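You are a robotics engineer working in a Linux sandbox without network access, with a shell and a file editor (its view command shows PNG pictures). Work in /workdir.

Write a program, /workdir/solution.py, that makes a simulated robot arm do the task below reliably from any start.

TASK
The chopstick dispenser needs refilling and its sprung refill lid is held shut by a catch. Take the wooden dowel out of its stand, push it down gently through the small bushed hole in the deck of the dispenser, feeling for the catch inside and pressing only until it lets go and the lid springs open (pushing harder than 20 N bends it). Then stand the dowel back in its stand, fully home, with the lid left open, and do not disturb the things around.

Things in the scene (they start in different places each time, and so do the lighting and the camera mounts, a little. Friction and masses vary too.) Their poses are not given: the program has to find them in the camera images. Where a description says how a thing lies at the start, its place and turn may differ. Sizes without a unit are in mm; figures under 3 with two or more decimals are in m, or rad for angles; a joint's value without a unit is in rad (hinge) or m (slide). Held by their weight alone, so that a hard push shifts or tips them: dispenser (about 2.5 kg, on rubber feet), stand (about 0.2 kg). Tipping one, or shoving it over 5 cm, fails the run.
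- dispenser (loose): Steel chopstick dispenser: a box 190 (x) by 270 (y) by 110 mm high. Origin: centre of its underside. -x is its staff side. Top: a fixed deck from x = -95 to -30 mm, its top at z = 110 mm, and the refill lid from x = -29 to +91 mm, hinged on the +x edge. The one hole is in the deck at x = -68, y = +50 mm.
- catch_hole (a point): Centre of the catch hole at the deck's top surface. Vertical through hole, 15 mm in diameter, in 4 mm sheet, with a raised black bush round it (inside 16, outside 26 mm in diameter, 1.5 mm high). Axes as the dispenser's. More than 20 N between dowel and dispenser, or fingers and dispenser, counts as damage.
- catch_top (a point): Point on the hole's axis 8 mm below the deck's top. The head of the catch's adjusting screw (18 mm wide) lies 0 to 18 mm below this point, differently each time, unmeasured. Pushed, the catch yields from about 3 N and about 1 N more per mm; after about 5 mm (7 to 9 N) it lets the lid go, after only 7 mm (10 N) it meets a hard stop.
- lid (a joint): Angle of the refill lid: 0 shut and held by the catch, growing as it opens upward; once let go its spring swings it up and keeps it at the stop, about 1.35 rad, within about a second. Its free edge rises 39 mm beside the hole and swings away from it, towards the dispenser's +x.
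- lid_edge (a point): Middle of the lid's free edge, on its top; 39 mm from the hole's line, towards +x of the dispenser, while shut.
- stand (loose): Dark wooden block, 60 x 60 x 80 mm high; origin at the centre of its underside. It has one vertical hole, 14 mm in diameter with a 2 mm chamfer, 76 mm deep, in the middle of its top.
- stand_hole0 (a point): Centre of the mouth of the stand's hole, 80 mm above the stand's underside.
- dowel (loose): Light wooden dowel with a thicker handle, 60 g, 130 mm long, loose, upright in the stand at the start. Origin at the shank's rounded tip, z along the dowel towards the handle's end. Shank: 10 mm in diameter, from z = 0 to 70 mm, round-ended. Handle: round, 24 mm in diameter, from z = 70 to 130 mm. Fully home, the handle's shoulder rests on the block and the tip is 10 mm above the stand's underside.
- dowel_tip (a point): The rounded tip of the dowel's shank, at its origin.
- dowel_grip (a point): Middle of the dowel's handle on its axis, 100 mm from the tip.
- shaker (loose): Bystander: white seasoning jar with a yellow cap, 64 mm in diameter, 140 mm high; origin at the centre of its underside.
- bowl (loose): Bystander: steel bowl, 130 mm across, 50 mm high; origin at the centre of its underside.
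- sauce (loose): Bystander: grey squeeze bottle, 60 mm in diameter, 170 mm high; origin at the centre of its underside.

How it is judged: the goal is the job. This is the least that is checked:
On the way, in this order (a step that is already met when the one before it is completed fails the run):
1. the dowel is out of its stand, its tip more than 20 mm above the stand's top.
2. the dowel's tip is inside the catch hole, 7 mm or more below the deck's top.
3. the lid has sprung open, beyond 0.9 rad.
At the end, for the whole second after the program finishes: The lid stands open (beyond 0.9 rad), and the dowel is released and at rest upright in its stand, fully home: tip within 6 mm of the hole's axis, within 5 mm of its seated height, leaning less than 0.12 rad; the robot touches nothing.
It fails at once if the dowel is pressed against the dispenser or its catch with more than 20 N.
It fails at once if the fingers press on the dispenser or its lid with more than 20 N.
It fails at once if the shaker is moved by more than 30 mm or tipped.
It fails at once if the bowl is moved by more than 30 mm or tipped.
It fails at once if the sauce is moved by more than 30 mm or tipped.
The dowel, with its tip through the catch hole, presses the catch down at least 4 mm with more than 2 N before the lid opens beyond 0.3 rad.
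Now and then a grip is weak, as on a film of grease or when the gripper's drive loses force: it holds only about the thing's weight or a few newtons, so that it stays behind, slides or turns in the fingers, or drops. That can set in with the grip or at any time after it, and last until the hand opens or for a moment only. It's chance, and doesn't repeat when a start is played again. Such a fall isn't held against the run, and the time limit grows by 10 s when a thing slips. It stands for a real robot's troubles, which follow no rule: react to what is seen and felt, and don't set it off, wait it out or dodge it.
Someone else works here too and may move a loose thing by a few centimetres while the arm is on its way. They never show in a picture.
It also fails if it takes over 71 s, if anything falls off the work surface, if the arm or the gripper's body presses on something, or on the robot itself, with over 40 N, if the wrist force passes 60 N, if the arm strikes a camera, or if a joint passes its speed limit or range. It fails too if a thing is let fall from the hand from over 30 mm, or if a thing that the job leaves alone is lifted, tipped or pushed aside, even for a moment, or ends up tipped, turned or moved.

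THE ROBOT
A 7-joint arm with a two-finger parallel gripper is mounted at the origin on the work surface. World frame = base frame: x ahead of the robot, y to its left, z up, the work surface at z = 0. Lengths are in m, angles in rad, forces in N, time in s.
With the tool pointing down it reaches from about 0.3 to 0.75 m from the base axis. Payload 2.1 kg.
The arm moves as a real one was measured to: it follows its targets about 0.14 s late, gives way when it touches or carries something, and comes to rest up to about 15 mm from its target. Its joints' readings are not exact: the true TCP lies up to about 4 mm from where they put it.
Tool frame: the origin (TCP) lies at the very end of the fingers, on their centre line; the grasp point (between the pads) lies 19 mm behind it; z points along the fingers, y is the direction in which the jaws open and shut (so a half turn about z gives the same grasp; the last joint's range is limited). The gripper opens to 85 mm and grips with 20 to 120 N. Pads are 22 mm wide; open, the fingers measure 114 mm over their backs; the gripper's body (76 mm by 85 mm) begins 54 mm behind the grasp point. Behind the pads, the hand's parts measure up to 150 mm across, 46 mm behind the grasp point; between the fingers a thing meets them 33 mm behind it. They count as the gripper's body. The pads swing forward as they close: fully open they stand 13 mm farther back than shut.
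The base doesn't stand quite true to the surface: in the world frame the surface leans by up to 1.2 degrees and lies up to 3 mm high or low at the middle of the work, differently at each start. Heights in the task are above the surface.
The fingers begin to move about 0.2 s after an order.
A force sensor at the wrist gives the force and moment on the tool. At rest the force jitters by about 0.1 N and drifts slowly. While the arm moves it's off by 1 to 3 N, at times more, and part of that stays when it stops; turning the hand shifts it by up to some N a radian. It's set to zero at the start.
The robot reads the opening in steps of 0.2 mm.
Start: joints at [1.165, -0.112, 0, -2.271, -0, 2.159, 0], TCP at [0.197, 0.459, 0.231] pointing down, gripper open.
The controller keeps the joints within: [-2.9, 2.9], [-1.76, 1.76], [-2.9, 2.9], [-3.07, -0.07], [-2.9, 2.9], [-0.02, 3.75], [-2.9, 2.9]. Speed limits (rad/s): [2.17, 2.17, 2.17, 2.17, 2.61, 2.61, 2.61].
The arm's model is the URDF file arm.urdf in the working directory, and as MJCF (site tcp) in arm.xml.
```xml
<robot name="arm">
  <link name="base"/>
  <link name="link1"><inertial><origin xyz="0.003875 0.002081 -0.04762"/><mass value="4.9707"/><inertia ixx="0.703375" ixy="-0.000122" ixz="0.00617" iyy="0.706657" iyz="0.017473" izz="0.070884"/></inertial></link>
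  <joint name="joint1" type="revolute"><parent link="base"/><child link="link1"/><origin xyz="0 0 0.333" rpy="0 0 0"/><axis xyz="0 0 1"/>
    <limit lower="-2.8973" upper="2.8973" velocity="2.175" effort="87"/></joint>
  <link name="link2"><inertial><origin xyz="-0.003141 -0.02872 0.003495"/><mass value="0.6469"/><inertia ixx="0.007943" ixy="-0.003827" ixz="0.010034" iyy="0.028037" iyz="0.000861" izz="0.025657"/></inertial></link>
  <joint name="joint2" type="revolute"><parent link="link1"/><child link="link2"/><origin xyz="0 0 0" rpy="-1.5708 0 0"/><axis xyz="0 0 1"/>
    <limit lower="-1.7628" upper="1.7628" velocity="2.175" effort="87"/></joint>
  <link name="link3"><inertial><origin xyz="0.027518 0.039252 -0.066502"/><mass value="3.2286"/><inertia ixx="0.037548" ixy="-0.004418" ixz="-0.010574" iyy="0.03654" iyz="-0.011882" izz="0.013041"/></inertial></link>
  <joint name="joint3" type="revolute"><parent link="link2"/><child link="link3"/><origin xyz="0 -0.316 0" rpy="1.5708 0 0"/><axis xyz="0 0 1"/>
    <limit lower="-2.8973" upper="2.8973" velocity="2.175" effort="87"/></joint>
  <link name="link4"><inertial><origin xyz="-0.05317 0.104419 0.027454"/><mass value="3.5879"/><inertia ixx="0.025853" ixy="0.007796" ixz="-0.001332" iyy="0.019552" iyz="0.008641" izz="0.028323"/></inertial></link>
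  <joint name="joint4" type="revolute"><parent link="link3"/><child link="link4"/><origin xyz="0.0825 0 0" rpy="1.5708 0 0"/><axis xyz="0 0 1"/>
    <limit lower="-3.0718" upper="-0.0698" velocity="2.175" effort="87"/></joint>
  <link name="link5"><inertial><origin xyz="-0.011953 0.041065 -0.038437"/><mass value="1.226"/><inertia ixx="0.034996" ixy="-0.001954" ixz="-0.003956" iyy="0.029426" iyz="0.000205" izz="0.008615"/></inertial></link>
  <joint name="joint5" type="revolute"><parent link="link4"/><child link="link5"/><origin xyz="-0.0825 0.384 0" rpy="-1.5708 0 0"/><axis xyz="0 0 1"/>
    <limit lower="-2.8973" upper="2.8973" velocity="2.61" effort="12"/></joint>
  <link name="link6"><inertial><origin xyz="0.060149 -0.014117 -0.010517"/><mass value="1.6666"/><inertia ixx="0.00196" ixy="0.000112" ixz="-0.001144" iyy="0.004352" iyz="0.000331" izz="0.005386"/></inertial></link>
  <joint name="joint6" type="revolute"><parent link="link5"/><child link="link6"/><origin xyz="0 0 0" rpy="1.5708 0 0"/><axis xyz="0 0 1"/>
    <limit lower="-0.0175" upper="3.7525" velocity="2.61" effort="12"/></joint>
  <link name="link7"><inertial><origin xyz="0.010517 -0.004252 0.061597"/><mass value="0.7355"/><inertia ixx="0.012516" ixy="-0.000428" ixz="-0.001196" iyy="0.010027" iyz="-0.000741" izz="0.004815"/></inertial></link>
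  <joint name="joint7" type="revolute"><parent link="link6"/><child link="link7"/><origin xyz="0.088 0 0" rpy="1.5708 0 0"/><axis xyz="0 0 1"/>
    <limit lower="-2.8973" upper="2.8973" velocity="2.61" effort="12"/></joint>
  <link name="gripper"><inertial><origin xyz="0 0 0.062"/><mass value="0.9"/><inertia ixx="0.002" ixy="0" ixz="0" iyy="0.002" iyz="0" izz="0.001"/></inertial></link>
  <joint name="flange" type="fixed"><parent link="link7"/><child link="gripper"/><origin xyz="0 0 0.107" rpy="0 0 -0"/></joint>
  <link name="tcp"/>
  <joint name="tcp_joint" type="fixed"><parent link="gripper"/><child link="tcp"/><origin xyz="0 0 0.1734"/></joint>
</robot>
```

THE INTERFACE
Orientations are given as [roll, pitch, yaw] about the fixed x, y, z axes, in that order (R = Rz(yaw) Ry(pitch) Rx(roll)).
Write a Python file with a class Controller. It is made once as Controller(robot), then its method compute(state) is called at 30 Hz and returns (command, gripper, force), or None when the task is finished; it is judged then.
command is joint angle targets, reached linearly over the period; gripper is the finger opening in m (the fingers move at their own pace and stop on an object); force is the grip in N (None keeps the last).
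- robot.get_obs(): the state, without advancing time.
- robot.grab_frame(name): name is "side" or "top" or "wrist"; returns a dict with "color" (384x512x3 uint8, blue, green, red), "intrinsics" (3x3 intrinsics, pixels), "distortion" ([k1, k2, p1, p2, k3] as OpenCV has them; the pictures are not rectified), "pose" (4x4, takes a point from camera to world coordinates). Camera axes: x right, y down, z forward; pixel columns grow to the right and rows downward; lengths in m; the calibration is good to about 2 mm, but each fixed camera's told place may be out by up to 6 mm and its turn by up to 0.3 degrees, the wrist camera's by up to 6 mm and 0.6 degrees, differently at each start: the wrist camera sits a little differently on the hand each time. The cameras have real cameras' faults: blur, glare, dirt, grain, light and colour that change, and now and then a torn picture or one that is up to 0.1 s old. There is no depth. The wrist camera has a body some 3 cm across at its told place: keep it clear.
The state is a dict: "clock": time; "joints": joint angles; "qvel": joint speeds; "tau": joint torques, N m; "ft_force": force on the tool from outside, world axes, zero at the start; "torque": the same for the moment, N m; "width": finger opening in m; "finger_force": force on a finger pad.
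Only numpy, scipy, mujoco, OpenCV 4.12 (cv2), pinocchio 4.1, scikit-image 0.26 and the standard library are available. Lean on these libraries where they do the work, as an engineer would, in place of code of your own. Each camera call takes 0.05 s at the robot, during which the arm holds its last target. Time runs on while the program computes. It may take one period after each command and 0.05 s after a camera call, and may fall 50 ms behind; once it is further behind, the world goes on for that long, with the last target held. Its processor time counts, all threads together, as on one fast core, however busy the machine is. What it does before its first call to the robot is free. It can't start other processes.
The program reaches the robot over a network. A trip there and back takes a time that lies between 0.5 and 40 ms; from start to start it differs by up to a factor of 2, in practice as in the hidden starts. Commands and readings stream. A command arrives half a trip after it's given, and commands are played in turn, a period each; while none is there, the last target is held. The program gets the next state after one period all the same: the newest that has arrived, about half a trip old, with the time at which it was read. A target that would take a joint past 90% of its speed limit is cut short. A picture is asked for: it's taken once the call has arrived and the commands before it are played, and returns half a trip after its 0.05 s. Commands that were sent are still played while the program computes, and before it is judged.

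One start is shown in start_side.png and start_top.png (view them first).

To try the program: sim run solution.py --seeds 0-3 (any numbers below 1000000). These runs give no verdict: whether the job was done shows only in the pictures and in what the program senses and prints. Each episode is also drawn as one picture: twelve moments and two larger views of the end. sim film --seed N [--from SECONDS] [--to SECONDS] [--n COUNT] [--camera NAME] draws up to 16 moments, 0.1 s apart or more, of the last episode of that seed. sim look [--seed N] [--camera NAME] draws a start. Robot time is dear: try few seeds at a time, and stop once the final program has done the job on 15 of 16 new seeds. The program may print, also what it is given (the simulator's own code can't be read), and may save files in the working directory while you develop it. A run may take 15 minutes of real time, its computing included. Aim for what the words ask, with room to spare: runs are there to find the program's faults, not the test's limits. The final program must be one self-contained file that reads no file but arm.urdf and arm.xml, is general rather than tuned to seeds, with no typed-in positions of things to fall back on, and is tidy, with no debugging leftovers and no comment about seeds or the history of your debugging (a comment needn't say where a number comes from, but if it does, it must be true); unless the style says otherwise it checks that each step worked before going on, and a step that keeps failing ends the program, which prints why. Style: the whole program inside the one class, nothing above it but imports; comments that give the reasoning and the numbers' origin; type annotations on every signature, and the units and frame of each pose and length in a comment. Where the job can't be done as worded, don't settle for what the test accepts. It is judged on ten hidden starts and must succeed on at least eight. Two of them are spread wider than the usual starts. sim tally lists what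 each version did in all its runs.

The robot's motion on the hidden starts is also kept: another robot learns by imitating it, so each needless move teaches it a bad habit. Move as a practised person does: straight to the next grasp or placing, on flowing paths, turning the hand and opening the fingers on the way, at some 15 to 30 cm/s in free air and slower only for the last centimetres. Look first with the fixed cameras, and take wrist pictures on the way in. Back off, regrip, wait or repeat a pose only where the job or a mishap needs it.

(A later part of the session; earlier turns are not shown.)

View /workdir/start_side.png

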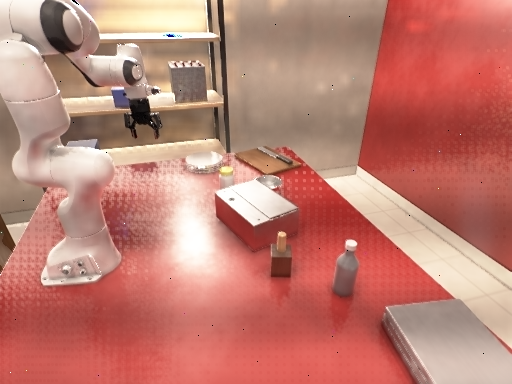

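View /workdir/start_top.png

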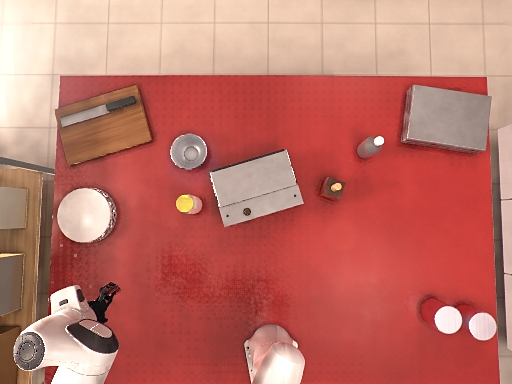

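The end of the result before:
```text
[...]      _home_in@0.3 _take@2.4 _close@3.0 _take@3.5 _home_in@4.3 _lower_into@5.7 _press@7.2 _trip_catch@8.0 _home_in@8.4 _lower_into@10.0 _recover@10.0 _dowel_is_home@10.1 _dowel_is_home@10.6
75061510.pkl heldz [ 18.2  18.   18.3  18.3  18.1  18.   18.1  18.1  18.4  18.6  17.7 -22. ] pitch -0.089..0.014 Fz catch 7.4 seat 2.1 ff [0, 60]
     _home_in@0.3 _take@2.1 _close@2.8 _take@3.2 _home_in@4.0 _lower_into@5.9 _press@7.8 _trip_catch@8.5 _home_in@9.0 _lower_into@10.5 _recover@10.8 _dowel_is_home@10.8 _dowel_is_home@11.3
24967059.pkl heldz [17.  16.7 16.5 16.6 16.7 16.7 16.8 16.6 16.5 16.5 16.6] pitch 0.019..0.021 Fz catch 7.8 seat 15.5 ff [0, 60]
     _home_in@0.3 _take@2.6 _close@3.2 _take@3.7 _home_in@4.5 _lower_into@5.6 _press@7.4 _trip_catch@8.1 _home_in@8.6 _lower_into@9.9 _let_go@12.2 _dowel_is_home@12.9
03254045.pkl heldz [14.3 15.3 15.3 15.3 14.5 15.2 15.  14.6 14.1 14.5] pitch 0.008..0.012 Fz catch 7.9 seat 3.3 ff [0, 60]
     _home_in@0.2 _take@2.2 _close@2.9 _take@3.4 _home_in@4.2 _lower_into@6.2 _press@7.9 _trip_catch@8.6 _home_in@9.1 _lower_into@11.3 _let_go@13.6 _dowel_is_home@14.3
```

```bash
cd /workdir && cat -n solution.py | head -420
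```

```bash
cd /workdir && cat -n solution.py | sed -n 421,800p
```

```bash
cd /workdir && cat -n solution.py | sed -n '801,$p'; cat ed.py; sim tally | tail -40
```

View /workdir/pics/film_44_19.png

View /workdir/pics/film_44_20.png

```text
     1	from collections import deque
     2	from typing import Any, Callable, Generator
     3	
     4	import cv2
     5	import mujoco
     6	import numpy as np
     7	from numpy.typing import ArrayLike
     8	from scipy.optimize import least_squares
     9	from scipy.spatial.transform import Rotation
    10	
    11	
    12	class Controller:
    13	    """Trips the dispenser's catch with the dowel, then stands the dowel back in its stand.
    14	
    15	    The top camera says roughly where things are. The wrist camera then measures the target and the
    16	    held dowel in the same pictures, so that errors of the arm and of the camera's mount largely
    17	    cancel. The catch and the dowel's seat are found by touch. Each step is a generator that yields
    18	    once per control period.
    19	
    20	    Units are m, rad, N and s; "px" is pixels. Frames:
    21	      world  the robot's base frame; it is meant wherever no other frame is named.
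    22	      hand   the tool frame turned half a turn about x: origin at the TCP, z from the fingertips to
    23	             the wrist. A hand that points straight down has roll = pitch = 0.
    24	      dowel  origin in the middle of the handle, z towards the handle's end: the tip is at z = -0.1.
    25	      hole   origin at the catch hole's centre on the deck, axes as the dispenser's.
    26	      stand  origin at the mouth of the stand's hole, axes along the block's edges.
    27	    Poses of the hand and the dowel are [x, y, z, roll, pitch, yaw]; those of the hole and the
    28	    stand, which stay upright, are [x, y, z, yaw].
    29	    An outline is an (n, 2, 3) array of short edges; a part is an outline with the colour mix that
    30	    is brighter on the left of its edges as a camera sees them.
    31	    """
    32	
    33	    class Failure(Exception):
    34	        """A step keeps failing; the message says why."""
    35	
    36	    class Unseen(Failure):
    37	        """The wrist camera does not find a thing where it was expected."""
    38	
    39	    class Dropped(Exception):
    40	        """The fingers have lost the dowel."""
    41	
    42	    Step = Generator[None, None, None]
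    43	    See = Callable[[dict], np.ndarray | None]
    44	    Part = tuple[np.ndarray, np.ndarray]
    45	
    46	    PERIOD = 1 / 30  # s
    47	    UP = np.array([0.0, 0.0, 1.0])
    48	    TIP = -0.1 * UP  # m, dowel frame
    49	
    50	    # The arm acts as a joint spring plus a Cartesian spring at the flange, with dry friction that
    51	    # leaves a dead band of 5 to 10 mm. Rounded from fits to a logged free-air motion, which this
    52	    # model reproduces to about 1 mrad. Joint 5 did not move in it, so its values are estimates.
    53	    JOINT_SPRING = np.array([40, 30, 50, 25, 35, 25, 10.0])  # N m/rad
    54	    JOINT_DAMPER = np.array([5.4, 6.1, 5.1, 5.9, 3.3, 2.4, 1.1])  # N m s/rad
    55	    FLANGE_SPRING = np.repeat([400.0, 15.0], 3)  # N/m, N m/rad
    56	    FLANGE_DAMPER = np.repeat([37.0, 2.0], 3)  # N s/m, N m s/rad
    57	    FRICTION = np.array([0.87, 1.46, 0.70, 0.86, 0.50, 0.49, 0.41])  # N m
    58	    TORQUE_BIAS = np.array([-0.25, -1.49, -0.19, 0.63, -0.03, 0.03, 0.09])  # N m
    59	    DELAY = 0.08  # s from a command to its effect in the readings, with the model compensated
    60	    BLEND = 0.45  # s over which the path is smoothed: 0.28 m/s is reached at about 1.2 m/s^2
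    61	
    62	    GRIP = 60.0  # N: mid-range, ample for a 10 N push
    63	    OPEN = 0.055  # m: 15 mm of room each side of the handle, yet slim beside the dispenser
    64	    GRASP_DEPTH = 0.017  # m from the TCP back to the handle's middle: about the pads' centre
    65	
    66	    # Colour mixes (blue, green, red) that tell a thing from its background.
    67	    GREEN = np.array([0.0, 1.0, 0.0])  # steel against the red table and the black bush
    68	    WOOD = np.array([-0.6, 1.3, 0.0])  # light wood against the block and the table, more than white glare
    69	    RED = np.array([0.0, -0.6, 1.0])  # the table against the dark block
    70	    YELLOW = np.array([-1.0, 1.0, 0.0])  # light wood against table, steel and fingers alike
    71	    ANY = np.zeros(3)  # no known sign: any change of colour counts
    72	
    73	    # Axes (m, world x and y) of the maps of the work surface; they cover the arm's reach.
    74	    CELL = 0.003
    75	    XS = np.arange(0.10, 0.90, CELL)
    76	    YS = np.arange(-0.65, 0.65, CELL)
    77	
    78	    def __init__(self, robot: Any) -> None:
    79	        cv2.setNumThreads(1)  # all threads' time counts, and the pictures are small
    80	        self.robot = robot
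    81	        self.model = mujoco.MjModel.from_xml_path("arm.xml")
    82	        self.data = mujoco.MjData(self.model)
    83	        self.script = self._job()
    84	        self.state: dict = {}
    85	        self.forces: deque = deque(maxlen=30)  # N, the last second of wrist forces
    86	        self.force_zero = np.zeros(3)  # N, what the sensor reads when nothing is touched
    87	        self.load = np.zeros(3)  # N that the arm is to exert at the TCP on top of moving itself
    88	        self.opening = self.OPEN  # m, ordered
    89	        self.last_picture = 0.0  # s
    90	        self.hand_in_camera = np.eye(4)  # m, the hand frame in the wrist camera's told frame
    91	        self.mount_error = np.eye(4)  # m, the wrist camera's true frame in its told frame
    92	        self.hole = np.zeros(4)  # pose, m and rad, world; set from the first picture
    93	        self.stand = np.zeros(4)  # likewise
    94	        self.overview: dict = {}  # the first top picture, which the arm does not hide
    95	        self.first_hole, self.first_stand = self.hole, self.stand  # the poses in that picture
    96	        self.stray = np.zeros(6)  # pose of a lost dowel, m and rad, world
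    97	        self.held = np.zeros(6)  # pose of the held dowel, m and rad, hand frame
    98	        self.grasped = np.zeros(6)  # the same as it was when the fingers closed
    99	        self.holding = False
   100	        self.pressed = False  # from the first press on the lid may be up
   101	        self.lid_open = False  # it has been seen to be
   102	
   103	    def compute(self, state: dict) -> tuple[np.ndarray, float, float] | None:
   104	        """Advance the job by one period; returns joint targets (rad), opening (m) and grip (N)."""
   105	        self.state = state
   106	        self.forces.append(state["ft_force"])
   107	        try:
   108	            next(self.script)
   109	        except StopIteration:
   110	            return None
   111	        except self.Failure as why:
   112	            print(f"Giving up: {why}.")
   113	            return None
   114	        return self._servo(), self.opening, self.GRIP
   115	
   116	    # ------------------------------------------------------------------ the job
   117	
   118	    def _job(self) -> Step:
   119	        spare_stand = self._survey()
   120	        self._start_motion()
   121	        lost = False
   122	        for _ in range(7):
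   123	            try:
   124	                if lost:
   125	                    yield from self._recover()
   126	                    lost = False
   127	                if not (self.holding or self.lid_open):
   128	                    try:
   129	                        yield from self._take()
   130	                    except self.Unseen:
   131	                        if spare_stand is None:
   132	                            raise
   133	                        self.stand, spare_stand = spare_stand, None
   134	                        continue
   135	                    spare_stand = None
   136	                if self.holding:
   137	                    # A poor grasp is mended by way of the stand, the one place that holds the dowel upright.
   138	                    if not self.lid_open and self._grasp_is_sound():
   139	                        yield from self._trip_catch()
   140	                    yield from self._put_back()
   141	                if self.lid_open:
   142	                    if (yield from self._dowel_is_home()):
   143	                        print("Done: the lid is open and the dowel is back in its stand.")
   144	                        return
   145	                    lost = True
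   146	            except self.Dropped:
   147	                print(f"The dowel slipped out of the fingers at {self.now:.1f} s.")
   148	                lost = True
   149	        raise self.Failure("seven tries gave no lasting grip on the dowel")
   150	
   151	    def _survey(self) -> np.ndarray:
   152	        """Look before moving. Returns the second likeliest stand pose (m, rad, world) as a spare."""
   153	        self._calibrate()
   154	        for _ in range(3):
   155	            self.overview = self._picture("top")
   156	            self.hole, sureness = self._spot_dispenser(self.overview)
   157	            self.first_hole = self.hole
   158	            (self.stand, likeness), (spare, _) = self._spot_stands(self.overview)
   159	            self.first_stand = self.stand
   160	            # About half the lowest scores that the true things got in 96 top pictures.
   161	            if sureness > 0.35 and likeness > 0.1:
   162	                self.state = self.robot.get_obs()
   163	                return spare
   164	        raise self.Failure("the top camera does not show both the dispenser and the dowel")
   165	
   166	    def _take(self) -> Step:
   167	        """Grasp the dowel in its stand from above and draw it out; backs off if the way is blocked."""
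   168	        self.opening = self.OPEN
   169	        self.held = self.grasped = np.r_[self.GRASP_DEPTH * self.UP, 0, 0, 0]
   170	        yaw = self._stand_yaw()
   171	
   172	        def hover() -> np.ndarray:  # the fingertips 18 mm above the handle's end
   173	            return np.r_[self.stand[:3] + 0.078 * self.UP, 0, 0, yaw]
   174	
   175	        yield from self._home_in("dowel in its stand", self._see_full_stand, hover, 0.065)
   176	        grasp = self._hand_pose(self.stand[:3] - 0.07 * self.UP, yaw)  # the shank is 70 mm long
   177	        self.force_zero = np.median(self.forces, 0)
   178	        close_at = np.inf
   179	        while self.now < close_at:
   180	            if self._glide(grasp, 0.12):  # with the fingers' own 0.2 s, they close as the hand arrives
   181	                close_at = min(close_at, self.now + 0.15)
   182	            if self._force()[2] > 7.0:  # over twice the sensor's error in motion: a finger is on the handle
   183	                self._halt()
   184	                yield from self._move(hover(), 0.12)
   185	                return
   186	            yield
   187	        yield from self._close()
   188	        yield from self._move(grasp + np.r_[0.15 * self.UP, 0, 0, 0], 0.2)
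   189	        while self._tcp()[2] < grasp[2] + 0.085:  # until the tip has come into view
   190	            yield
   191	        self._feel_grip()
   192	        self._see_held(self._picture("wrist"))
   193	
   194	    def _grasp_is_sound(self) -> bool:
   195	        """Whether the grasp will do for pressing: firm, straight and not slid down the pads."""
   196	        return not self._grip_is_weak() and abs(self.held[4]) < 0.2 and self.held[2] > self.GRASP_DEPTH - 0.009
   197	
   198	    def _trip_catch(self) -> Step:
   199	        """Put the tip through the bush, press until the catch lets go, and see that the lid is up."""
   200	        # With the jaws along the lid's edge the hand is slimmest towards the lid, and the camera
   201	        # is on the staff side, out of the lid's swing.
   202	        yaw = self.hole[3]
   203	
   204	        def hover() -> np.ndarray:
   205	            return self._hand_pose(self.hole[:3] + 0.016 * self.UP, yaw)
   206	
   207	        # The catch lets go at 7 to 9 N. Later tries allow for a false zero, still far from 20 N.
   208	        for limit in (9.5, 12.0, 13.0, 13.0):
   209	            # Carried 0.186 m up, the tip clears even the 0.17 m bottle.
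   210	            yield from self._home_in("catch hole", self._see_hole, hover, 0.06)
   211	            yield from self._lower_into(self.hole, self._see_hole, yaw, 0.0, 0.032)  # the catch is 8 to 26 mm down
   212	            if self.hole[2] - self._tip()[2] > 0.003:  # else it met the bush or the deck
   213	                yield from self._press(limit)
   214	            clear = self.aim.copy()
   215	            clear[2] = hover()[2] + 0.024
   216	            self.last_picture = self.now + 0.1  # in 0.3 s the lid has uncovered the chopsticks
   217	            while not (self._glide(clear, 0.15) and (self.lid_open or self._tcp()[2] > clear[2] - 0.003)):
   218	                self._feel_grip()
   219	                if not self.lid_open and self._picture_due():
   220	                    self.lid_open = self._see_lid_open(self._picture("wrist"))
   221	                yield
   222	            if self.lid_open:
   223	                return
   224	        raise self.Failure("the lid is still shut after four tries at the catch")
   225	
   226	    def _press(self, limit: float) -> Step:
   227	        """Press on at 11 mm/s until the force dips as the catch lets go, or reaches limit (N)."""
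   228	        self.pressed = True
   229	        peak, start, regrips = 0.0, self._tcp()[2], 0
   230	        while self._tcp()[2] > self.hole[2] + 0.02:  # the fingers stay 20 mm off the deck
   231	            self._feel_grip()
   232	            force = self._force()[2]
   233	            peak = max(peak, force)
   234	            if force > limit or (peak > 6.0 and force < peak - 1.5):  # the dip measures 3 to 4 N
   235	                break
   236	            # 5 mm of catch takes 7 N or more, so with less the dowel is sliding in the fingers.
   237	            sliding = start - self._tcp()[2] > 0.005 and peak < 5.5
   238	            if (sliding or self._grip_is_weak()) and regrips < 2:
   239	                yield from self._regrip()
   240	                peak, start, regrips = 0.0, self._tcp()[2], regrips + 1
   241	            # The soft arm would lag 1.5 mm a newton; only a capped share is fed back, so that
   242	            # the force cannot run away on something rigid.
   243	            self.load = -0.7 * np.clip(force, 0.0, 7.0) * self.UP
   244	            self._glide(self.aim - np.r_[self.UP, 0, 0, 0], 0.011)
   245	            yield
   246	        self._halt()
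   247	
   248	    def _regrip(self) -> Step:
   249	        """Renew the grip while the dowel stands on the catch, too briefly for it to topple."""
   250	        self._halt()
   251	        unloaded = self.aim + np.r_[0.005 * self.UP, 0, 0, 0]
   252	        while self._force()[2] > 1.5 and not self._glide(unloaded, 0.015):
   253	            yield
   254	        self._halt()
   255	        self.opening = 0.034
   256	        yield from self._wait(0.1)
   257	        yield from self._close()
   258	
   259	    def _put_back(self) -> Step:
   260	        """Lower the dowel into its stand until the shoulder is felt to seat, and let go."""
   261	        yaw = self._stand_yaw()
   262	        # The tip is carried 0.186 m up, or 0.256 m where its way leads over the open lid.
   263	        way = np.linspace(self._tip()[:2], self.stand[:2], 60)
   264	        way = np.c_[way, np.full(len(way), 0.186)]
   265	        rise = 0.09 if self._headroom(self._heights(0.045, False), way) > 0 else 0.16
   266	
   267	        def hover() -> np.ndarray:
   268	            return self._hand_pose(self.stand[:3] + 0.016 * self.UP, yaw)
   269	
   270	        for _ in range(4):
   271	            yield from self._home_in("stand", self._see_empty_stand, hover, rise)
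   272	            yield from self._lower_into(self.stand, self._see_empty_stand, yaw, 0.057, 0.08)  # the seat is 70 mm down
   273	            if self.stand[2] - self._tip()[2] < 0.06:  # stopped early, unless the dowel has slid
   274	                self._see_held(self._picture("wrist"))
   275	            if self.stand[2] - self._tip()[2] > 0.06:
   276	                yield from self._let_go(0.075)
   277	                return
   278	            yield from self._move(self._hand_pose(self.stand[:3] + 0.035 * self.UP, yaw), 0.1)
   279	        raise self.Failure("the dowel will not go home in its stand")
   280	
   281	    def _dowel_is_home(self) -> Generator[None, None, bool]:
   282	        """With the hand above the stand, see whether the dowel is seated in it."""
   283	        yield from self._wait(self.BLEND)
   284	        for _ in range(3):
   285	            if self._see_full_stand(self._picture("wrist")) is not None:
   286	                return True
   287	            yield from self._wait(0.1)
   288	        return False
   289	
   290	    # ------------------------------------------------------------------ mishaps
   291	
   292	    def _recover(self) -> Step:
   293	        """Find a lost dowel. It ends up in the hand, or is seen to be in its stand."""
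   294	        self.opening = self.OPEN
   295	        self.load = np.zeros(3)
   296	        if np.linalg.norm(self.aim[:2] - self.stand[:2]) < 0.06:
   297	            yield from self._move(np.r_[self.aim[:2], max(self.aim[2], self.stand[2] + 0.09), self.aim[3:]], 0.2)
   298	            if (yield from self._dowel_is_home()):
   299	                return
   300	        # From 0.29 m up the wrist camera looks over the open lid and a dowel standing in the catch
   301	        # hole. At the start pose the arm hides nothing from the top camera.
   302	        yield from self._move(np.r_[self.aim[:2], max(self.aim[2], 0.29), self.aim[3:]], 0.2)
   303	        for lookout in (self.aim, np.r_[self.start_pose[:2], self.aim[2], self.start_pose[3:]]):
   304	            yield from self._move(lookout, 0.28)
   305	            yield from self._wait(0.8)  # for the hand and the dowel to come to rest
   306	            wrist = self._picture("wrist")
   307	            if self._spot_in_hole(wrist):
   308	                yield from self._pick_from_hole()
   309	                return
   310	            if self._spot_lying([wrist, self._picture("top")]):
   311	                yield from self._pick_lying()
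   312	                return
   313	        raise self.Failure("the dowel fell and cannot be seen")
   314	
   315	    def _pick_from_hole(self) -> Step:
   316	        """Grasp the dowel along its axis as it leans in the catch hole, and draw it out."""
   317	        def grasp() -> np.ndarray:
   318	            return np.r_[self._placed(self.stray, -self.GRASP_DEPTH * self.UP), self.stray[3:]]
   319	
   320	        yield from self._pick(grasp, 0.065)
   321	        yield from self._move(self._backed(self.aim, 0.05), 0.1)
   322	
   323	    def _pick_lying(self) -> Step:
   324	        """Grasp the lying dowel with the hand leaning 45 degrees over the handle's end.
   325	
   326	        Another 45 degrees the other way then stands it upright. Where the leaning hand has no room
   327	        or reach, the dowel is first picked up from above and laid down where it has.
   328	        """
   329	        heights = self._heights(0.008, True)
   330	
   331	        def fits(pose: np.ndarray) -> bool:
   332	            return self._hand_room(heights, pose) > 0 and self._reachable(pose)
   333	
   334	        def leaning() -> np.ndarray:
   335	            return self._lying_grasp(self.stray, np.pi / 4, 0.0)
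   336	
   337	        def upright() -> np.ndarray:
   338	            return self._lying_grasp(self.stray, 0.0, turn)
   339	
   340	        if not fits(leaning()):
   341	            # Free places near the dowel come first, on a grid in the middle of the arm's reach.
   342	            places = [np.r_[self._turn(bearing) @ [reach, 0.0, self.stand[2] - 0.068], 0, np.pi / 2, bearing + side]
   343	                      for bearing in np.arange(-0.9, 0.91, 0.15) for reach in (0.33, 0.4, 0.47)
   344	                      for side in (0.0, 0.8, -0.8, 1.5, -1.5)]
   345	            places = np.array(places)[np.argsort([np.linalg.norm(place[:2] - self.stray[:2]) for place in places])]
   346	            roomy = self._heights(0.04, True)
   347	            for place in places:
   348	                body = self._placed(place, np.linspace(self.TIP, 0.03 * self.UP, 10))
   349	                poses = [self._lying_grasp(place, pitch, 0.0) for pitch in (0.0, np.pi / 4)]
   350	                if self._headroom(roomy, body) > 0 and all(self._hand_room(roomy, p) > 0 and fits(p) for p in poses):
   351	                    break
   352	            else:
   353	                raise self.Failure("there is no room to turn the fallen dowel upright")
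   354	            for turn in (0.0, np.pi):
   355	                laid = self._lying_grasp(place, 0.0, turn)
   356	                if fits(upright()) and self._reachable(laid):
   357	                    break
   358	            else:
   359	                raise self.Failure("the dowel fell where the hand cannot get at it")
   360	            yield from self._pick(upright, 0.06)
   361	            yield from self._move(np.r_[self.aim[:2], 0.26, self.aim[3:]], 0.2)
   362	            yield from self._move(np.r_[laid[:2], 0.26, laid[3:]], 0.28)
   363	            yield from self._move(self._backed(laid, 0.035), 0.2)
   364	            yield from self._touch_down(self._backed(laid, -0.015))
   365	            yield from self._let_go(0.12)
   366	            self.stray = place
   367	        yield from self._pick(leaning, 0.06)
   368	        yield from self._move(self.aim + np.r_[0.1 * self.UP, 0, 0, 0], 0.15)
   369	
   370	    def _lying_grasp(self, dowel: np.ndarray, pitch: float, turn: float) -> np.ndarray:
   371	        """Hand pose (m, rad, world) for a lying dowel's pose; turn (rad) is 0 or a half turn."""
   372	        # The TCP goes 5 mm towards the tip, nearer the centre of mass, and as low as leaves the
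   373	        # lower corner of the 22 mm pads 3 mm above the surface, itself 12 mm below the axis.
   374	        tcp = self._placed(dowel, -0.005 * self.UP) + (0.011 * np.sin(pitch) - 0.009) * self.UP
   375	        bearing = np.arctan2(tcp[1], tcp[0])  # yaws near it keep joint 7 in its range
   376	        return np.r_[tcp, 0.0, pitch, bearing + (dowel[5] + turn - bearing + np.pi) % (2 * np.pi) - np.pi]
   377	
   378	    def _pick(self, grasp: Callable[[], np.ndarray], standoff: float) -> Step:
   379	        """Grasp the stray dowel at hand pose grasp() (world), from standoff (m) back along the fingers."""
   380	        def hover() -> np.ndarray:
   381	            return self._backed(grasp(), standoff)
   382	
   383	        yield from self._home_in("fallen dowel", self._see_stray, hover, max(0.0, 0.26 - hover()[2]), False)
   384	        yield from self._move(self._backed(grasp(), 0.02), 0.1)
   385	        yield from self._touch_down(grasp())
   386	        yield from self._close()
   387	        tcp, attitude = self._kinematics(self.state["joints"])
   388	        axis = self._attitude(self.stray)[:, 2] @ attitude
   389	        middle = (self.stray[:3] - tcp) @ attitude * [1, 0, 1]  # the jaws centre it in y
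   390	        self.held = self.grasped = np.r_[middle, 0.0, np.arctan2(axis[0], axis[2]), 0.0]
   391	
   392	    def _touch_down(self, goal: np.ndarray) -> Step:
   393	        """Move slowly to hand pose goal (m, rad, world), or until something pushes back with 4 N."""
   394	        yield from self._wait(self.BLEND)
   395	        self.force_zero = np.median(list(self.forces)[-5:], 0)
   396	        end = np.inf
   397	        while self.now < end:
   398	            if self._glide(goal, 0.03):
   399	                end = min(end, self.now + self.BLEND)
   400	            if self._force()[2] > 4.0:
   401	                self._halt()
   402	                self.aim[:3] = self._tcp() + 0.001 * self.UP
   403	                return
   404	            yield
   405	
   406	    # ------------------------------------------------------------------ skills
   407	
   408	    def _look(self, see: See) -> np.ndarray | None:
   409	        """Take a wrist picture and measure in it both the held dowel and, by see(), the target."""
   410	        frame = self._picture("wrist")
   411	        if self.holding:
   412	            self._see_held(frame)
   413	        return see(frame)
   414	
   415	    def _home_in(self, name: str, see: See, hover: Callable[[], np.ndarray], rise: float,
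   416	                 look_first: bool = True) -> Step:
   417	        """Go to hand pose hover() (m, rad, world) over a thing that see() keeps measuring on the way in.
   418	
   419	        A long way is travelled rise (m) higher; with look_first the hand stays up there until the
   420	        thing has been seen. Ends when two pictures agree, since any one may be torn or stale.
```

```text
   421	        """
   422	        fixes = []
   423	        travelling = np.linalg.norm(hover()[:2] - self.aim[:2]) > 0.04
   424	        stalled = 0.0  # s spent at the end of a leg, waiting for pictures
   425	        while stalled < 5.0:
   426	            self._feel_grip()
   427	            if np.linalg.norm(self._tcp()[:2] - hover()[:2]) < 0.08 and self._picture_due():
   428	                if (fix := self._look(see)) is not None:
   429	                    fixes.append(fix[:3])
   430	            goal = hover()
   431	            if not travelling:
   432	                arrived = self._glide(goal, 0.14)
   433	                agreed = len(fixes) > 1 and np.all(abs(fixes[-1] - fixes[-2]) < [0.002, 0.002, 0.004])
   434	                # If no better picture comes, touch has to make up for a single good one.
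   435	                settled = agreed or (fixes and stalled > 1.5)
   436	                if arrived and settled and np.linalg.norm(self._tcp()[:2] - goal[:2]) < 0.004:
   437	                    return
   438	            elif self.aim[2] < goal[2] + rise - 0.025:
   439	                arrived = self._glide(np.r_[self.aim[:2], goal[2] + rise, self.aim[3:]], 0.22)
   440	            else:
   441	                goal[2] += rise
   442	                if stalled > 1.0:  # glare and dirt hide a thing from one place only: circle it
   443	                    goal[:2] += 0.03 * np.array([np.cos(2 * stalled), np.sin(2 * stalled)])
   444	                arrived = self._glide(goal, 0.28)
   445	                if arrived and (fixes or not look_first):
   446	                    travelling, stalled = False, 0.0
   447	            stalled += arrived * self._elapsed()
   448	            yield
   449	        raise self.Unseen(f"the wrist camera cannot make out the {name}")
   450	
   451	    def _lower_into(self, target: np.ndarray, see: See, yaw: float, free: float, deepest: float) -> Step:
   452	        """Lower the tip into a hole until it touches something or is deepest (m) below the mouth.
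   453	
   454	        target is the hole's pose (m, rad, world), which see() measures until the tip is 12 mm from
   455	        it; yaw is the hand's (rad). Once in, the tip goes briskly down to depth free (m).
   456	        """
   457	        mouth = target[:3].copy()
   458	        self.force_zero = np.median(self.forces, 0)
   459	        start = self.now
   460	        while self.now < start + 7.0:
   461	            self._feel_grip()
   462	            if self._tip()[2] > mouth[2] + 0.012 and self._picture_due() and (fix := self._look(see)) is not None:
   463	                mouth = fix[:3].copy()
   464	            tip = self._tip()
   465	            depth = mouth[2] - tip[2]
   466	            if depth < -0.004:  # the sensor's zero wanders, so it is renewed up to the last moment
   467	                self.force_zero = np.median(self.forces, 0)
   468	            force = self._force()
   469	            # The catch yields from 3 N. At the rim a little more is allowed, for the round tip
   470	            # to slide in; a weak grip may not hold even the 3 N.
   471	            touch = 4.5 if depth < 0.004 else 1.4 if self._grip_is_weak() else 2.2
   472	            if depth > deepest or (depth > -0.006 and force[2] > touch):
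   473	                break
   474	            if depth > -0.003:  # give way sideways, 2 mm/s a newton beyond the sensor's noise
   475	                mouth[:2] += 0.002 * self.PERIOD * (force[:2] - np.clip(force[:2], -1.2, 1.2))
   476	            goal = self._hand_pose(mouth, yaw)
   477	            aimed = goal[2] - self.aim[2]
   478	            # The holes leave 2 and 2.5 mm of play: the tip stays 4 mm up until it is within 1.5 mm.
   479	            lined_up = np.linalg.norm(tip[:2] - mouth[:2]) < 0.0015 or self.now > start + 1.5
   480	            goal[2] += -deepest - 0.01 if lined_up or aimed > -0.0035 else 0.004
   481	            self.aim[:2] = goal[:2]
   482	            # At 25 mm/s a touch on the rigid deck stays far below the 20 N limit.
   483	            self._glide(goal, 0.09 if 0.008 < aimed < free else 0.025)
   484	            yield
   485	        self._halt()
   486	
   487	    def _close(self) -> Step:
   488	        """Close on the handle; a grip that does not build up is opened a little and made again."""
   489	        for _ in range(3):
   490	            self.opening = 0.0
   491	            end = self.now + 0.9
   492	            yield from self._wait(0.3)  # until then the readings still show the former order
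   493	            while self.now < end and self._grip_is_weak():
   494	                yield
   495	            if self.now < end or self.state["width"] < 0.016:
   496	                break
   497	            self.opening = 0.034
   498	            yield from self._wait(0.1)
   499	        self.opening = 0.0
   500	        self.holding = True
   501	        self._feel_grip()
   502	
   503	    def _let_go(self, lift: float) -> Step:
   504	        """Open where the hand is and rise by lift (m)."""
   505	        self.aim[:3] = self._tcp()
   506	        self.holding = False
   507	        self.opening = self.OPEN
   508	        yield from self._wait(0.25)
   509	        yield from self._move(self.aim + np.r_[lift * self.UP, 0, 0, 0], 0.18)
   510	
   511	    def _grip_is_weak(self) -> bool:
   512	        return self.state["finger_force"] < 0.6 * self.GRIP
   513	
   514	    def _feel_grip(self) -> None:
   515	        if self.holding and self.state["width"] < 0.016:  # m, well under the handle's 24 mm
   516	            self.holding = False
   517	            raise self.Dropped
   518	
   519	    def _force(self) -> np.ndarray:
   520	        """Contact force on the hand (N, world)."""
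   521	        return self.state["ft_force"] - self.force_zero
   522	
   523	    def _tip(self) -> np.ndarray:
   524	        """Where the held dowel's tip is (m, world)."""
   525	        tcp, attitude = self._kinematics(self.state["joints"])
   526	        return tcp + attitude @ self._placed(self.held, self.TIP)
   527	
   528	    def _hand_pose(self, tip: np.ndarray, yaw: float) -> np.ndarray:
   529	        """Hand pose (m, rad, world) that holds the dowel upright with its tip at tip (m, world)."""
   530	        lean = self.held[4] - np.clip(self.held[4], -0.02, 0.02)  # less is the surface's own lean, or noise
   531	        pose = np.array([0.0, 0.0, 0.0, 0.0, -lean, yaw])
   532	        pose[:3] = tip - self._placed(pose, self._placed(self.held, self.TIP))
   533	        return pose
   534	
   535	    # ------------------------------------------------------------------ room for the hand
   536	
   537	    def _stand_yaw(self) -> float:
   538	        """Hand yaw (rad, world) at the stand: the one used at the catch, unless that has no room."""
   539	        leaning = abs(self.held[4]) > 0.3  # such a hand reaches best if it leans in line with the base
   540	        heights = self._heights(0.008, leaning)
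   541	        preferred = np.arctan2(self.stand[1], self.stand[0]) if leaning else self.hole[3]
   542	
   543	        def room(yaw: float) -> float:
   544	            pose = self._hand_pose(self.stand[:3] - 0.07 * self.UP, yaw)
   545	            return -1.0 if leaning and not self._reachable(pose) else min(0.0, self._hand_room(heights, pose))
   546	
   547	        return max(preferred + np.array([0.0, 0.4, -0.4, 0.8, -0.8, 1.2, -1.2, 1.5, -1.5]), key=room)
   548	
   549	    def _heights(self, margin: float, bystanders: bool) -> np.ndarray:
   550	        """Map over XS, YS of the obstacles' tops (m, world z; -1 where free), widened by margin (m)."""
   551	        def box(pose: np.ndarray, centre: ArrayLike, half: ArrayLike) -> np.ndarray:  # m, in pose's frame
   552	            x, y = self.XS[:, None] - pose[0], self.YS - pose[1]
   553	            c, s = np.cos(pose[3]), np.sin(pose[3])
   554	            return (abs(c * x + s * y - centre[0]) < half[0]) & (abs(c * y - s * x - centre[1]) < half[1])
   555	
   556	        heights = np.full((len(self.XS), len(self.YS)), -1.0, np.float32)
   557	        heights[box(self.stand, (0, 0), (0.03, 0.03))] = self.stand[2]
   558	        heights[box(self.hole, (0.068, -0.05), (0.095, 0.135))] = self.hole[2]
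   559	        if bystanders:  # whatever else was less red than its surroundings, taken as tall as the bottle
   560	            view = np.log(self._plan_view(self.overview, self.overview["smooth"], 0.05) + 10)
   561	            redness = cv2.GaussianBlur(view[..., 2] - view[..., 1], (0, 0), 2)
   562	            other = redness < 0.5 * cv2.morphologyEx(redness, cv2.MORPH_CLOSE, np.ones((51, 51)))
   563	            known = box(self.first_stand, (0, 0), (0.06, 0.06)) | box(self.first_hole, (0.068, -0.05), (0.12, 0.16))
   564	            heights[other & ~known] = 0.175
   565	        if self.pressed:  # the open lid: 120 mm wide, at 1.35 rad above its hinge
   566	            heights[box(self.hole, (0.148, -0.05), (0.018, 0.14))] = self.hole[2] + 0.12
   567	        size = 2 * round(margin / self.CELL) + 1
   568	        return cv2.dilate(heights, np.ones((size, size)))
   569	
   570	    def _headroom(self, heights: np.ndarray, points: np.ndarray) -> float:
   571	        """Least height (m) of points (m, world) above the obstacles; negative if one is inside."""
   572	        cells = np.round((points[:, :2] - [self.XS[0], self.YS[0]]) / self.CELL).astype(int)
   573	        cells = np.clip(cells, 0, np.array(heights.shape) - 1)
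   574	        return float((points[:, 2] - heights[cells[:, 0], cells[:, 1]]).min())
   575	
   576	    def _hand_room(self, heights: np.ndarray, pose: np.ndarray) -> float:
   577	        """Headroom (m) of the whole hand at pose (m, rad, world)."""
   578	        # Cross-sections (centre x, half x, half y, z; m, hand frame): the half-open fingers, the
   579	        # knuckles and the body from the task's sizes, the camera, and a generous wrist.
   580	        sections = ((0, 0.011, 0.042, 0.0), (0, 0.02, 0.055, 0.04), (0, 0.04, 0.072, 0.065), (0, 0.043, 0.072, 0.11),
   581	                    (-0.066, 0.02, 0.035, 0.125), (0, 0.06, 0.06, 0.17), (0, 0.09, 0.09, 0.24))
   582	        unit = np.mgrid[-1:1:7j, -1:1:9j, 0:1].reshape(3, -1).T
   583	        points = np.concatenate([unit * [dx, dy, 0] + [x, 0, z] for x, dx, dy, z in sections])
   584	        return self._headroom(heights, self._placed(pose, points))
   585	
   586	    def _reachable(self, pose: np.ndarray) -> bool:
   587	        """Whether the arm gets to hand pose (m, rad, world) with 0.15 rad to spare in every joint."""
   588	        q = self.q_ref
   589	        above = np.r_[pose[:2], 0.26, pose[3:]]
   590	        for waypoint in np.concatenate([np.linspace(self.aim, above, 15), np.linspace(above, pose, 5)]):
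   591	            q = self._solve(waypoint, q)
   592	        inside = (q > self.model.jnt_range[:, 0] + 0.15) & (q < self.model.jnt_range[:, 1] - 0.15)
   593	        return bool(inside.all() and np.linalg.norm(self._kinematics(q)[0] - pose[:3]) < 0.001)
   594	
   595	    # ------------------------------------------------------------------ motion
   596	
   597	    def _start_motion(self) -> None:
   598	        """The steps move `aim` along straight lines; the arm follows `ref`, its running average."""
   599	        self.q_ref = self.state["joints"].copy()  # rad
   600	        self.v_ref = np.zeros(7)  # rad/s
   601	        self.trim = np.zeros(7)  # N m, integral of the tracking error
   602	        tcp, attitude = self._kinematics(self.q_ref)
   603	        self.start_pose = np.r_[tcp, Rotation.from_matrix(attitude).as_euler("xyz")]  # m, rad, world
   604	        self.ref = self.start_pose.copy()
   605	        self.now = self.state["clock"] - self.PERIOD  # s, time of the last command
   606	        self.q_trail = deque([np.r_[self.now, self.q_ref]], maxlen=6)
   607	        self._halt()
   608	
   609	    def _halt(self) -> None:
   610	        """Stop at once and stop pushing, forgetting the part of the path not yet followed."""
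   611	        self.aim = self.ref.copy()  # hand pose, m and rad, world
   612	        self.q_aim = self.q_ref  # rad
   613	        self.trail = deque([np.r_[self.now, self.aim]], maxlen=20)
   614	        self.load = np.zeros(3)
   615	
   616	    def _elapsed(self) -> float:
   617	        """Time (s) that the next command has to cover: more than a period after a picture."""
   618	        return float(np.clip(self.state["clock"] - self.now, self.PERIOD, 0.13))
   619	
   620	    def _glide(self, goal: np.ndarray, speed: float) -> bool:
   621	        """Move the aim one period towards hand pose goal (world) at speed (m/s); True when there."""
   622	        gap = goal - self.aim
   623	        length = max(np.linalg.norm(gap[:3]), 0.25 * np.abs(gap[3:]).max(), 1e-9)  # a radian counts as 0.25 m
   624	        share = min(1.0, speed * self._elapsed() / length)
   625	        # A leaning hand nears the wrist's singular pose, where joints 5 and 7 would race: no joint
   626	        # is asked for more than 1.1 rad/s, half the lowest limit.
   627	        self.q_aim = self._solve(self.aim, self.q_aim)
   628	        swing = np.abs(self._solve(self.aim + share * gap, self.q_aim) - self.q_aim).max()
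   629	        share *= min(1.0, 1.1 * self._elapsed() / (swing + 1e-9))
   630	        self.aim = self.aim + share * gap
   631	        return share == 1.0
   632	
   633	    def _move(self, goal: np.ndarray, speed: float) -> Step:
   634	        """Glide all the way to hand pose goal (m, rad, world); the next move blends into this one."""
   635	        arrived = False
   636	        while not arrived:
   637	            self._feel_grip()
   638	            arrived = self._glide(goal, speed)
   639	            yield
   640	
   641	    def _wait(self, seconds: float) -> Step:
   642	        end = self.now + seconds
   643	        while self.now < end:
   644	            yield
   645	
   646	    def _servo(self) -> np.ndarray:
   647	        """Joint targets (rad) that stretch the arm's springs by just the torque the path needs."""
   648	        dt = self._elapsed()
   649	        self.now = max(self.now + self.PERIOD, self.state["clock"])
   650	        self.trail.append(np.r_[self.now, self.aim])
   651	        window = np.hanning(19)
   652	        self.ref = window @ self._recall(self.trail, self.now - np.linspace(0, self.BLEND, 19)) / window.sum()
   653	        q = self._solve(self.ref, self.q_ref)
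   654	        v = (q - self.q_ref) / dt
   655	        acceleration = (v - self.v_ref) / dt
   656	        self.q_ref, self.v_ref = q, v
   657	        self.q_trail.append(np.r_[self.now, q])
   658	        error = self._recall(self.q_trail, self.now - self.DELAY) - self.state["joints"]
   659	
   660	        tcp, _ = self._kinematics(q)
   661	        flange = self._jacobian(self.data.xpos[-1])
   662	        stiffness = np.diag(self.JOINT_SPRING) + flange.T @ (self.FLANGE_SPRING[:, None] * flange)
   663	        damping = np.diag(self.JOINT_DAMPER) + flange.T @ (self.FLANGE_DAMPER[:, None] * flange)
   664	        inertial = np.zeros(7)
   665	        mujoco.mj_makeM(self.model, self.data)
   666	        mujoco.mj_mulM(self.model, self.data, inertial, acceleration)
   667	        # The gains were tuned on the fitted model, with friction off by up to 30 % and delays of
   668	        # 20 to 60 ms. Friction is under-compensated so that the arm does not hunt, and the trim is
   669	        # capped so that it cannot build up much force in contact.
   670	        self.trim += 3.0 * dt * stiffness @ np.clip(error, -0.004, 0.004)
   671	        self.trim = np.clip(self.trim, -self.FRICTION, self.FRICTION)
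   672	        friction = 0.8 * self.FRICTION * np.tanh((v + 3.0 * error) / 0.005)
   673	        push = self._jacobian(tcp)[:3].T @ self.load
   674	        torque = damping @ v + inertial + friction + push + self.TORQUE_BIAS + self.trim
   675	        return q + 0.25 * error + np.linalg.solve(stiffness, torque)
   676	
   677	    @staticmethod
   678	    def _recall(trail: deque, times: ArrayLike) -> np.ndarray:
   679	        """Interpolate a trail of rows [time (s), values...] at times (s)."""
   680	        rows = np.array(trail)
   681	        return np.stack([np.interp(times, rows[:, 0], column) for column in rows.T[1:]], -1)
   682	
   683	    def _solve(self, pose: np.ndarray, q: np.ndarray) -> np.ndarray:
   684	        """Joints (rad) near q for hand pose (m, rad, world); joint 3 is held at 0, elbow up."""
   685	        wanted = self._attitude(pose)
   686	        for _ in range(3):
   687	            tcp, attitude = self._kinematics(q)
   688	            error = np.r_[pose[:3] - tcp, Rotation.from_matrix(wanted @ attitude.T).as_rotvec(), -0.1 * q[2]]
   689	            jacobian = np.vstack([self._jacobian(tcp), 0.1 * np.eye(7)[2]])
   690	            q = q + np.linalg.solve(jacobian.T @ jacobian + 1e-4 * np.eye(7), jacobian.T @ error)
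   691	        return q
   692	
   693	    def _kinematics(self, q: np.ndarray) -> tuple[np.ndarray, np.ndarray]:
   694	        """TCP (m) and the hand frame's axes, both in the world, for joints q (rad)."""
   695	        self.data.qpos[:] = q
   696	        mujoco.mj_kinematics(self.model, self.data)
   697	        mujoco.mj_comPos(self.model, self.data)
   698	        return self.data.site_xpos[0].copy(), self.data.site_xmat[0].reshape(3, 3) * [1, -1, -1]
   699	
   700	    def _jacobian(self, point: np.ndarray) -> np.ndarray:
   701	        """6 x 7 Jacobian of a point (m, world) of the hand, at the joints last given to _kinematics."""
   702	        jacobian = np.zeros((6, 7))
   703	        mujoco.mj_jac(self.model, self.data, jacobian[:3], jacobian[3:], point, self.model.nbody - 1)
   704	        return jacobian
   705	
   706	    def _tcp(self) -> np.ndarray:
   707	        """Where the TCP is (m, world)."""
   708	        return self._kinematics(self.state["joints"])[0]
   709	
   710	    # ------------------------------------------------------------------ geometry
   711	
   712	    @staticmethod
   713	    def _attitude(pose: np.ndarray) -> np.ndarray:
   714	        return Rotation.from_euler("xyz", pose[3:]).as_matrix()
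   715	
   716	    @staticmethod
   717	    def _turn(yaw: float) -> np.ndarray:
   718	        return cv2.Rodrigues(np.array([0.0, 0.0, yaw]))[0]
   719	
   720	    def _placed(self, pose: np.ndarray, points: ArrayLike) -> np.ndarray:
   721	        """Points (m) of a thing's own frame, in the frame that its pose (of 4 or 6 numbers) is given in."""
   722	        return points @ self._axes(pose).T + pose[:3]
   723	
   724	    def _axes(self, pose: np.ndarray) -> np.ndarray:
   725	        return self._turn(pose[3]) if len(pose) == 4 else self._attitude(pose)
   726	
   727	    def _eye(self, frame: dict, pose: np.ndarray) -> np.ndarray:
   728	        """The camera's place (m) in the own frame of a thing at pose."""
   729	        return (frame["pose"][:3, 3] - pose[:3]) @ self._axes(pose)
   730	
   731	    def _backed(self, pose: np.ndarray, distance: float) -> np.ndarray:
   732	        """Hand pose (m, rad, world) drawn back by distance (m) along the fingers."""
   733	        return np.r_[self._placed(pose, distance * self.UP), pose[3:]]
   734	
   735	    @staticmethod
   736	    def _line(start: ArrayLike, end: ArrayLike, pieces: int) -> np.ndarray:
   737	        """Outline of a straight line between two points (m)."""
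   738	        points = np.linspace(start, end, pieces + 1)
   739	        return np.stack([points[:-1], points[1:]], 1)
   740	
   741	    def _arc(self, radius: float, start: float, end: float, pieces: int, z: float = 0.0) -> np.ndarray:
   742	        """Outline of an arc about the z axis (m; angles in rad)."""
   743	        angle = self._line(start, end, pieces)
   744	        return np.stack([radius * np.cos(angle), radius * np.sin(angle), np.full_like(angle, z)], -1)
   745	
   746	    def _block_top(self) -> np.ndarray:
   747	        """Outline of the stand's top face (m, stand frame). Its sides may mirror the table, so are not used."""
   748	        side = self._line([0.03, -0.026, 0.0], [0.03, 0.026, 0.0], 6)
   749	        return np.concatenate([side @ self._turn(k * np.pi / 2).T for k in range(4)])
   750	
   751	    def _handle_parts(self, eye: np.ndarray) -> list[Part]:
   752	        """The seated handle from a camera above it at eye (all m, stand frame).
   753	
   754	        The parts are the end face's far and near rims, and the silhouette of the side, which may be in shade.
   755	        """
   756	        radius = 0.0117  # the mean for a twelve-sided handle 24 mm across
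   757	        facing = np.arctan2(eye[1], eye[0])
   758	        side = np.arccos(radius / max(np.hypot(*eye[:2]), 0.013))
   759	        foot = self._arc(radius, facing - side, facing + side, 5)
   760	        far = self._arc(radius, facing + side, facing + 2 * np.pi - side, 10, 0.06)
   761	        flanks = [self._line(far[-1, 1], foot[0, 0], 4), foot, self._line(foot[-1, 1], far[0, 0], 4)]
   762	        return [(far, self.WOOD), (foot + 0.06 * self.UP, self.ANY), (np.concatenate(flanks), self.WOOD)]
   763	
   764	    def _dowel_parts(self, eye: np.ndarray, flanks: bool) -> list[Part]:
   765	        """The shank's and the handle's silhouettes from a camera at eye (all m, dowel frame).
   766	
   767	        The handle's flanks are optional: between the pads they lie in shade and look too narrow.
   768	        """
   769	        radius = 0.0117
   770	        off_axis = max(np.hypot(*eye[:2]), 0.013)
   771	        turn = self._turn(np.arctan2(eye[1], eye[0]))  # edges are drawn for a camera on the +x side
   772	        side = np.arccos(radius / off_axis)
   773	        near, far = (-side, side), (side, 2 * np.pi - side)
   774	        handle = [self._arc(radius, *(near if eye[2] > -0.03 else far), 7, -0.03)[[0, 1, 5, 6]],
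   775	                  self._arc(radius, *(far if eye[2] > 0.03 else near), 9, 0.03)[1:-1]]
   776	        if flanks:
   777	            rim = radius * np.array([np.cos(side), np.sin(side), 0.0])
   778	            flank = self._line(rim - 0.027 * self.UP, rim + 0.027 * self.UP, 5)
   779	            handle += [flank, flank * [1, -1, 1]]
   780	        hidden = max(eye[2] + 0.03, 0.0) * 0.012 / (off_axis - 0.012)  # length of shank behind the shoulder
   781	        shank = self._line([0.0, 0.005, -0.094], [0.0, 0.005, -0.035 - min(hidden, 0.04)], 4)
   782	        outward = np.array([eye[2] + 0.095, 0.0, -off_axis]) / np.hypot(eye[2] + 0.095, off_axis)
   783	        tip = self._arc(0.005, -1.3, 1.3, 4) @ np.array([outward, [0, 1, 0], [0, 0, 0]]) - 0.095 * self.UP
   784	
   785	        def wood_on_the_left(pieces: list[np.ndarray], inside: float) -> np.ndarray:  # inside: z on the axis
   786	            edges = np.concatenate(pieces) @ turn.T
   787	            flip = np.cross(edges[:, 0] - eye, edges[:, 1] - eye) @ (inside * self.UP - eye) > 0
   788	            return np.where(flip[:, None, None], edges[:, ::-1], edges)
   789	
   790	        parts = [(wood_on_the_left([shank, shank * [1, -1, 1], tip], -0.07), self.YELLOW),
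   791	                 (wood_on_the_left(handle, 0.0), self.YELLOW)]
   792	        if eye[2] > 0.03:  # the end face shows whole, and its size tells how far away it is
   793	            parts.append((self._arc(radius, *near, 7, 0.03) @ turn.T, self.ANY))
   794	        return parts
   795	
   796	    # ------------------------------------------------------------------ finding things roughly
   797	
   798	    def _spot_dispenser(self, frame: dict) -> tuple[np.ndarray, float]:
   799	        """Hole pose (m, rad, world) and score of the best match to a light top with a dark bush."""
   800	        view = np.log(self._plan_view(frame, frame["smooth"][..., 1], 0.11) + 20)
```

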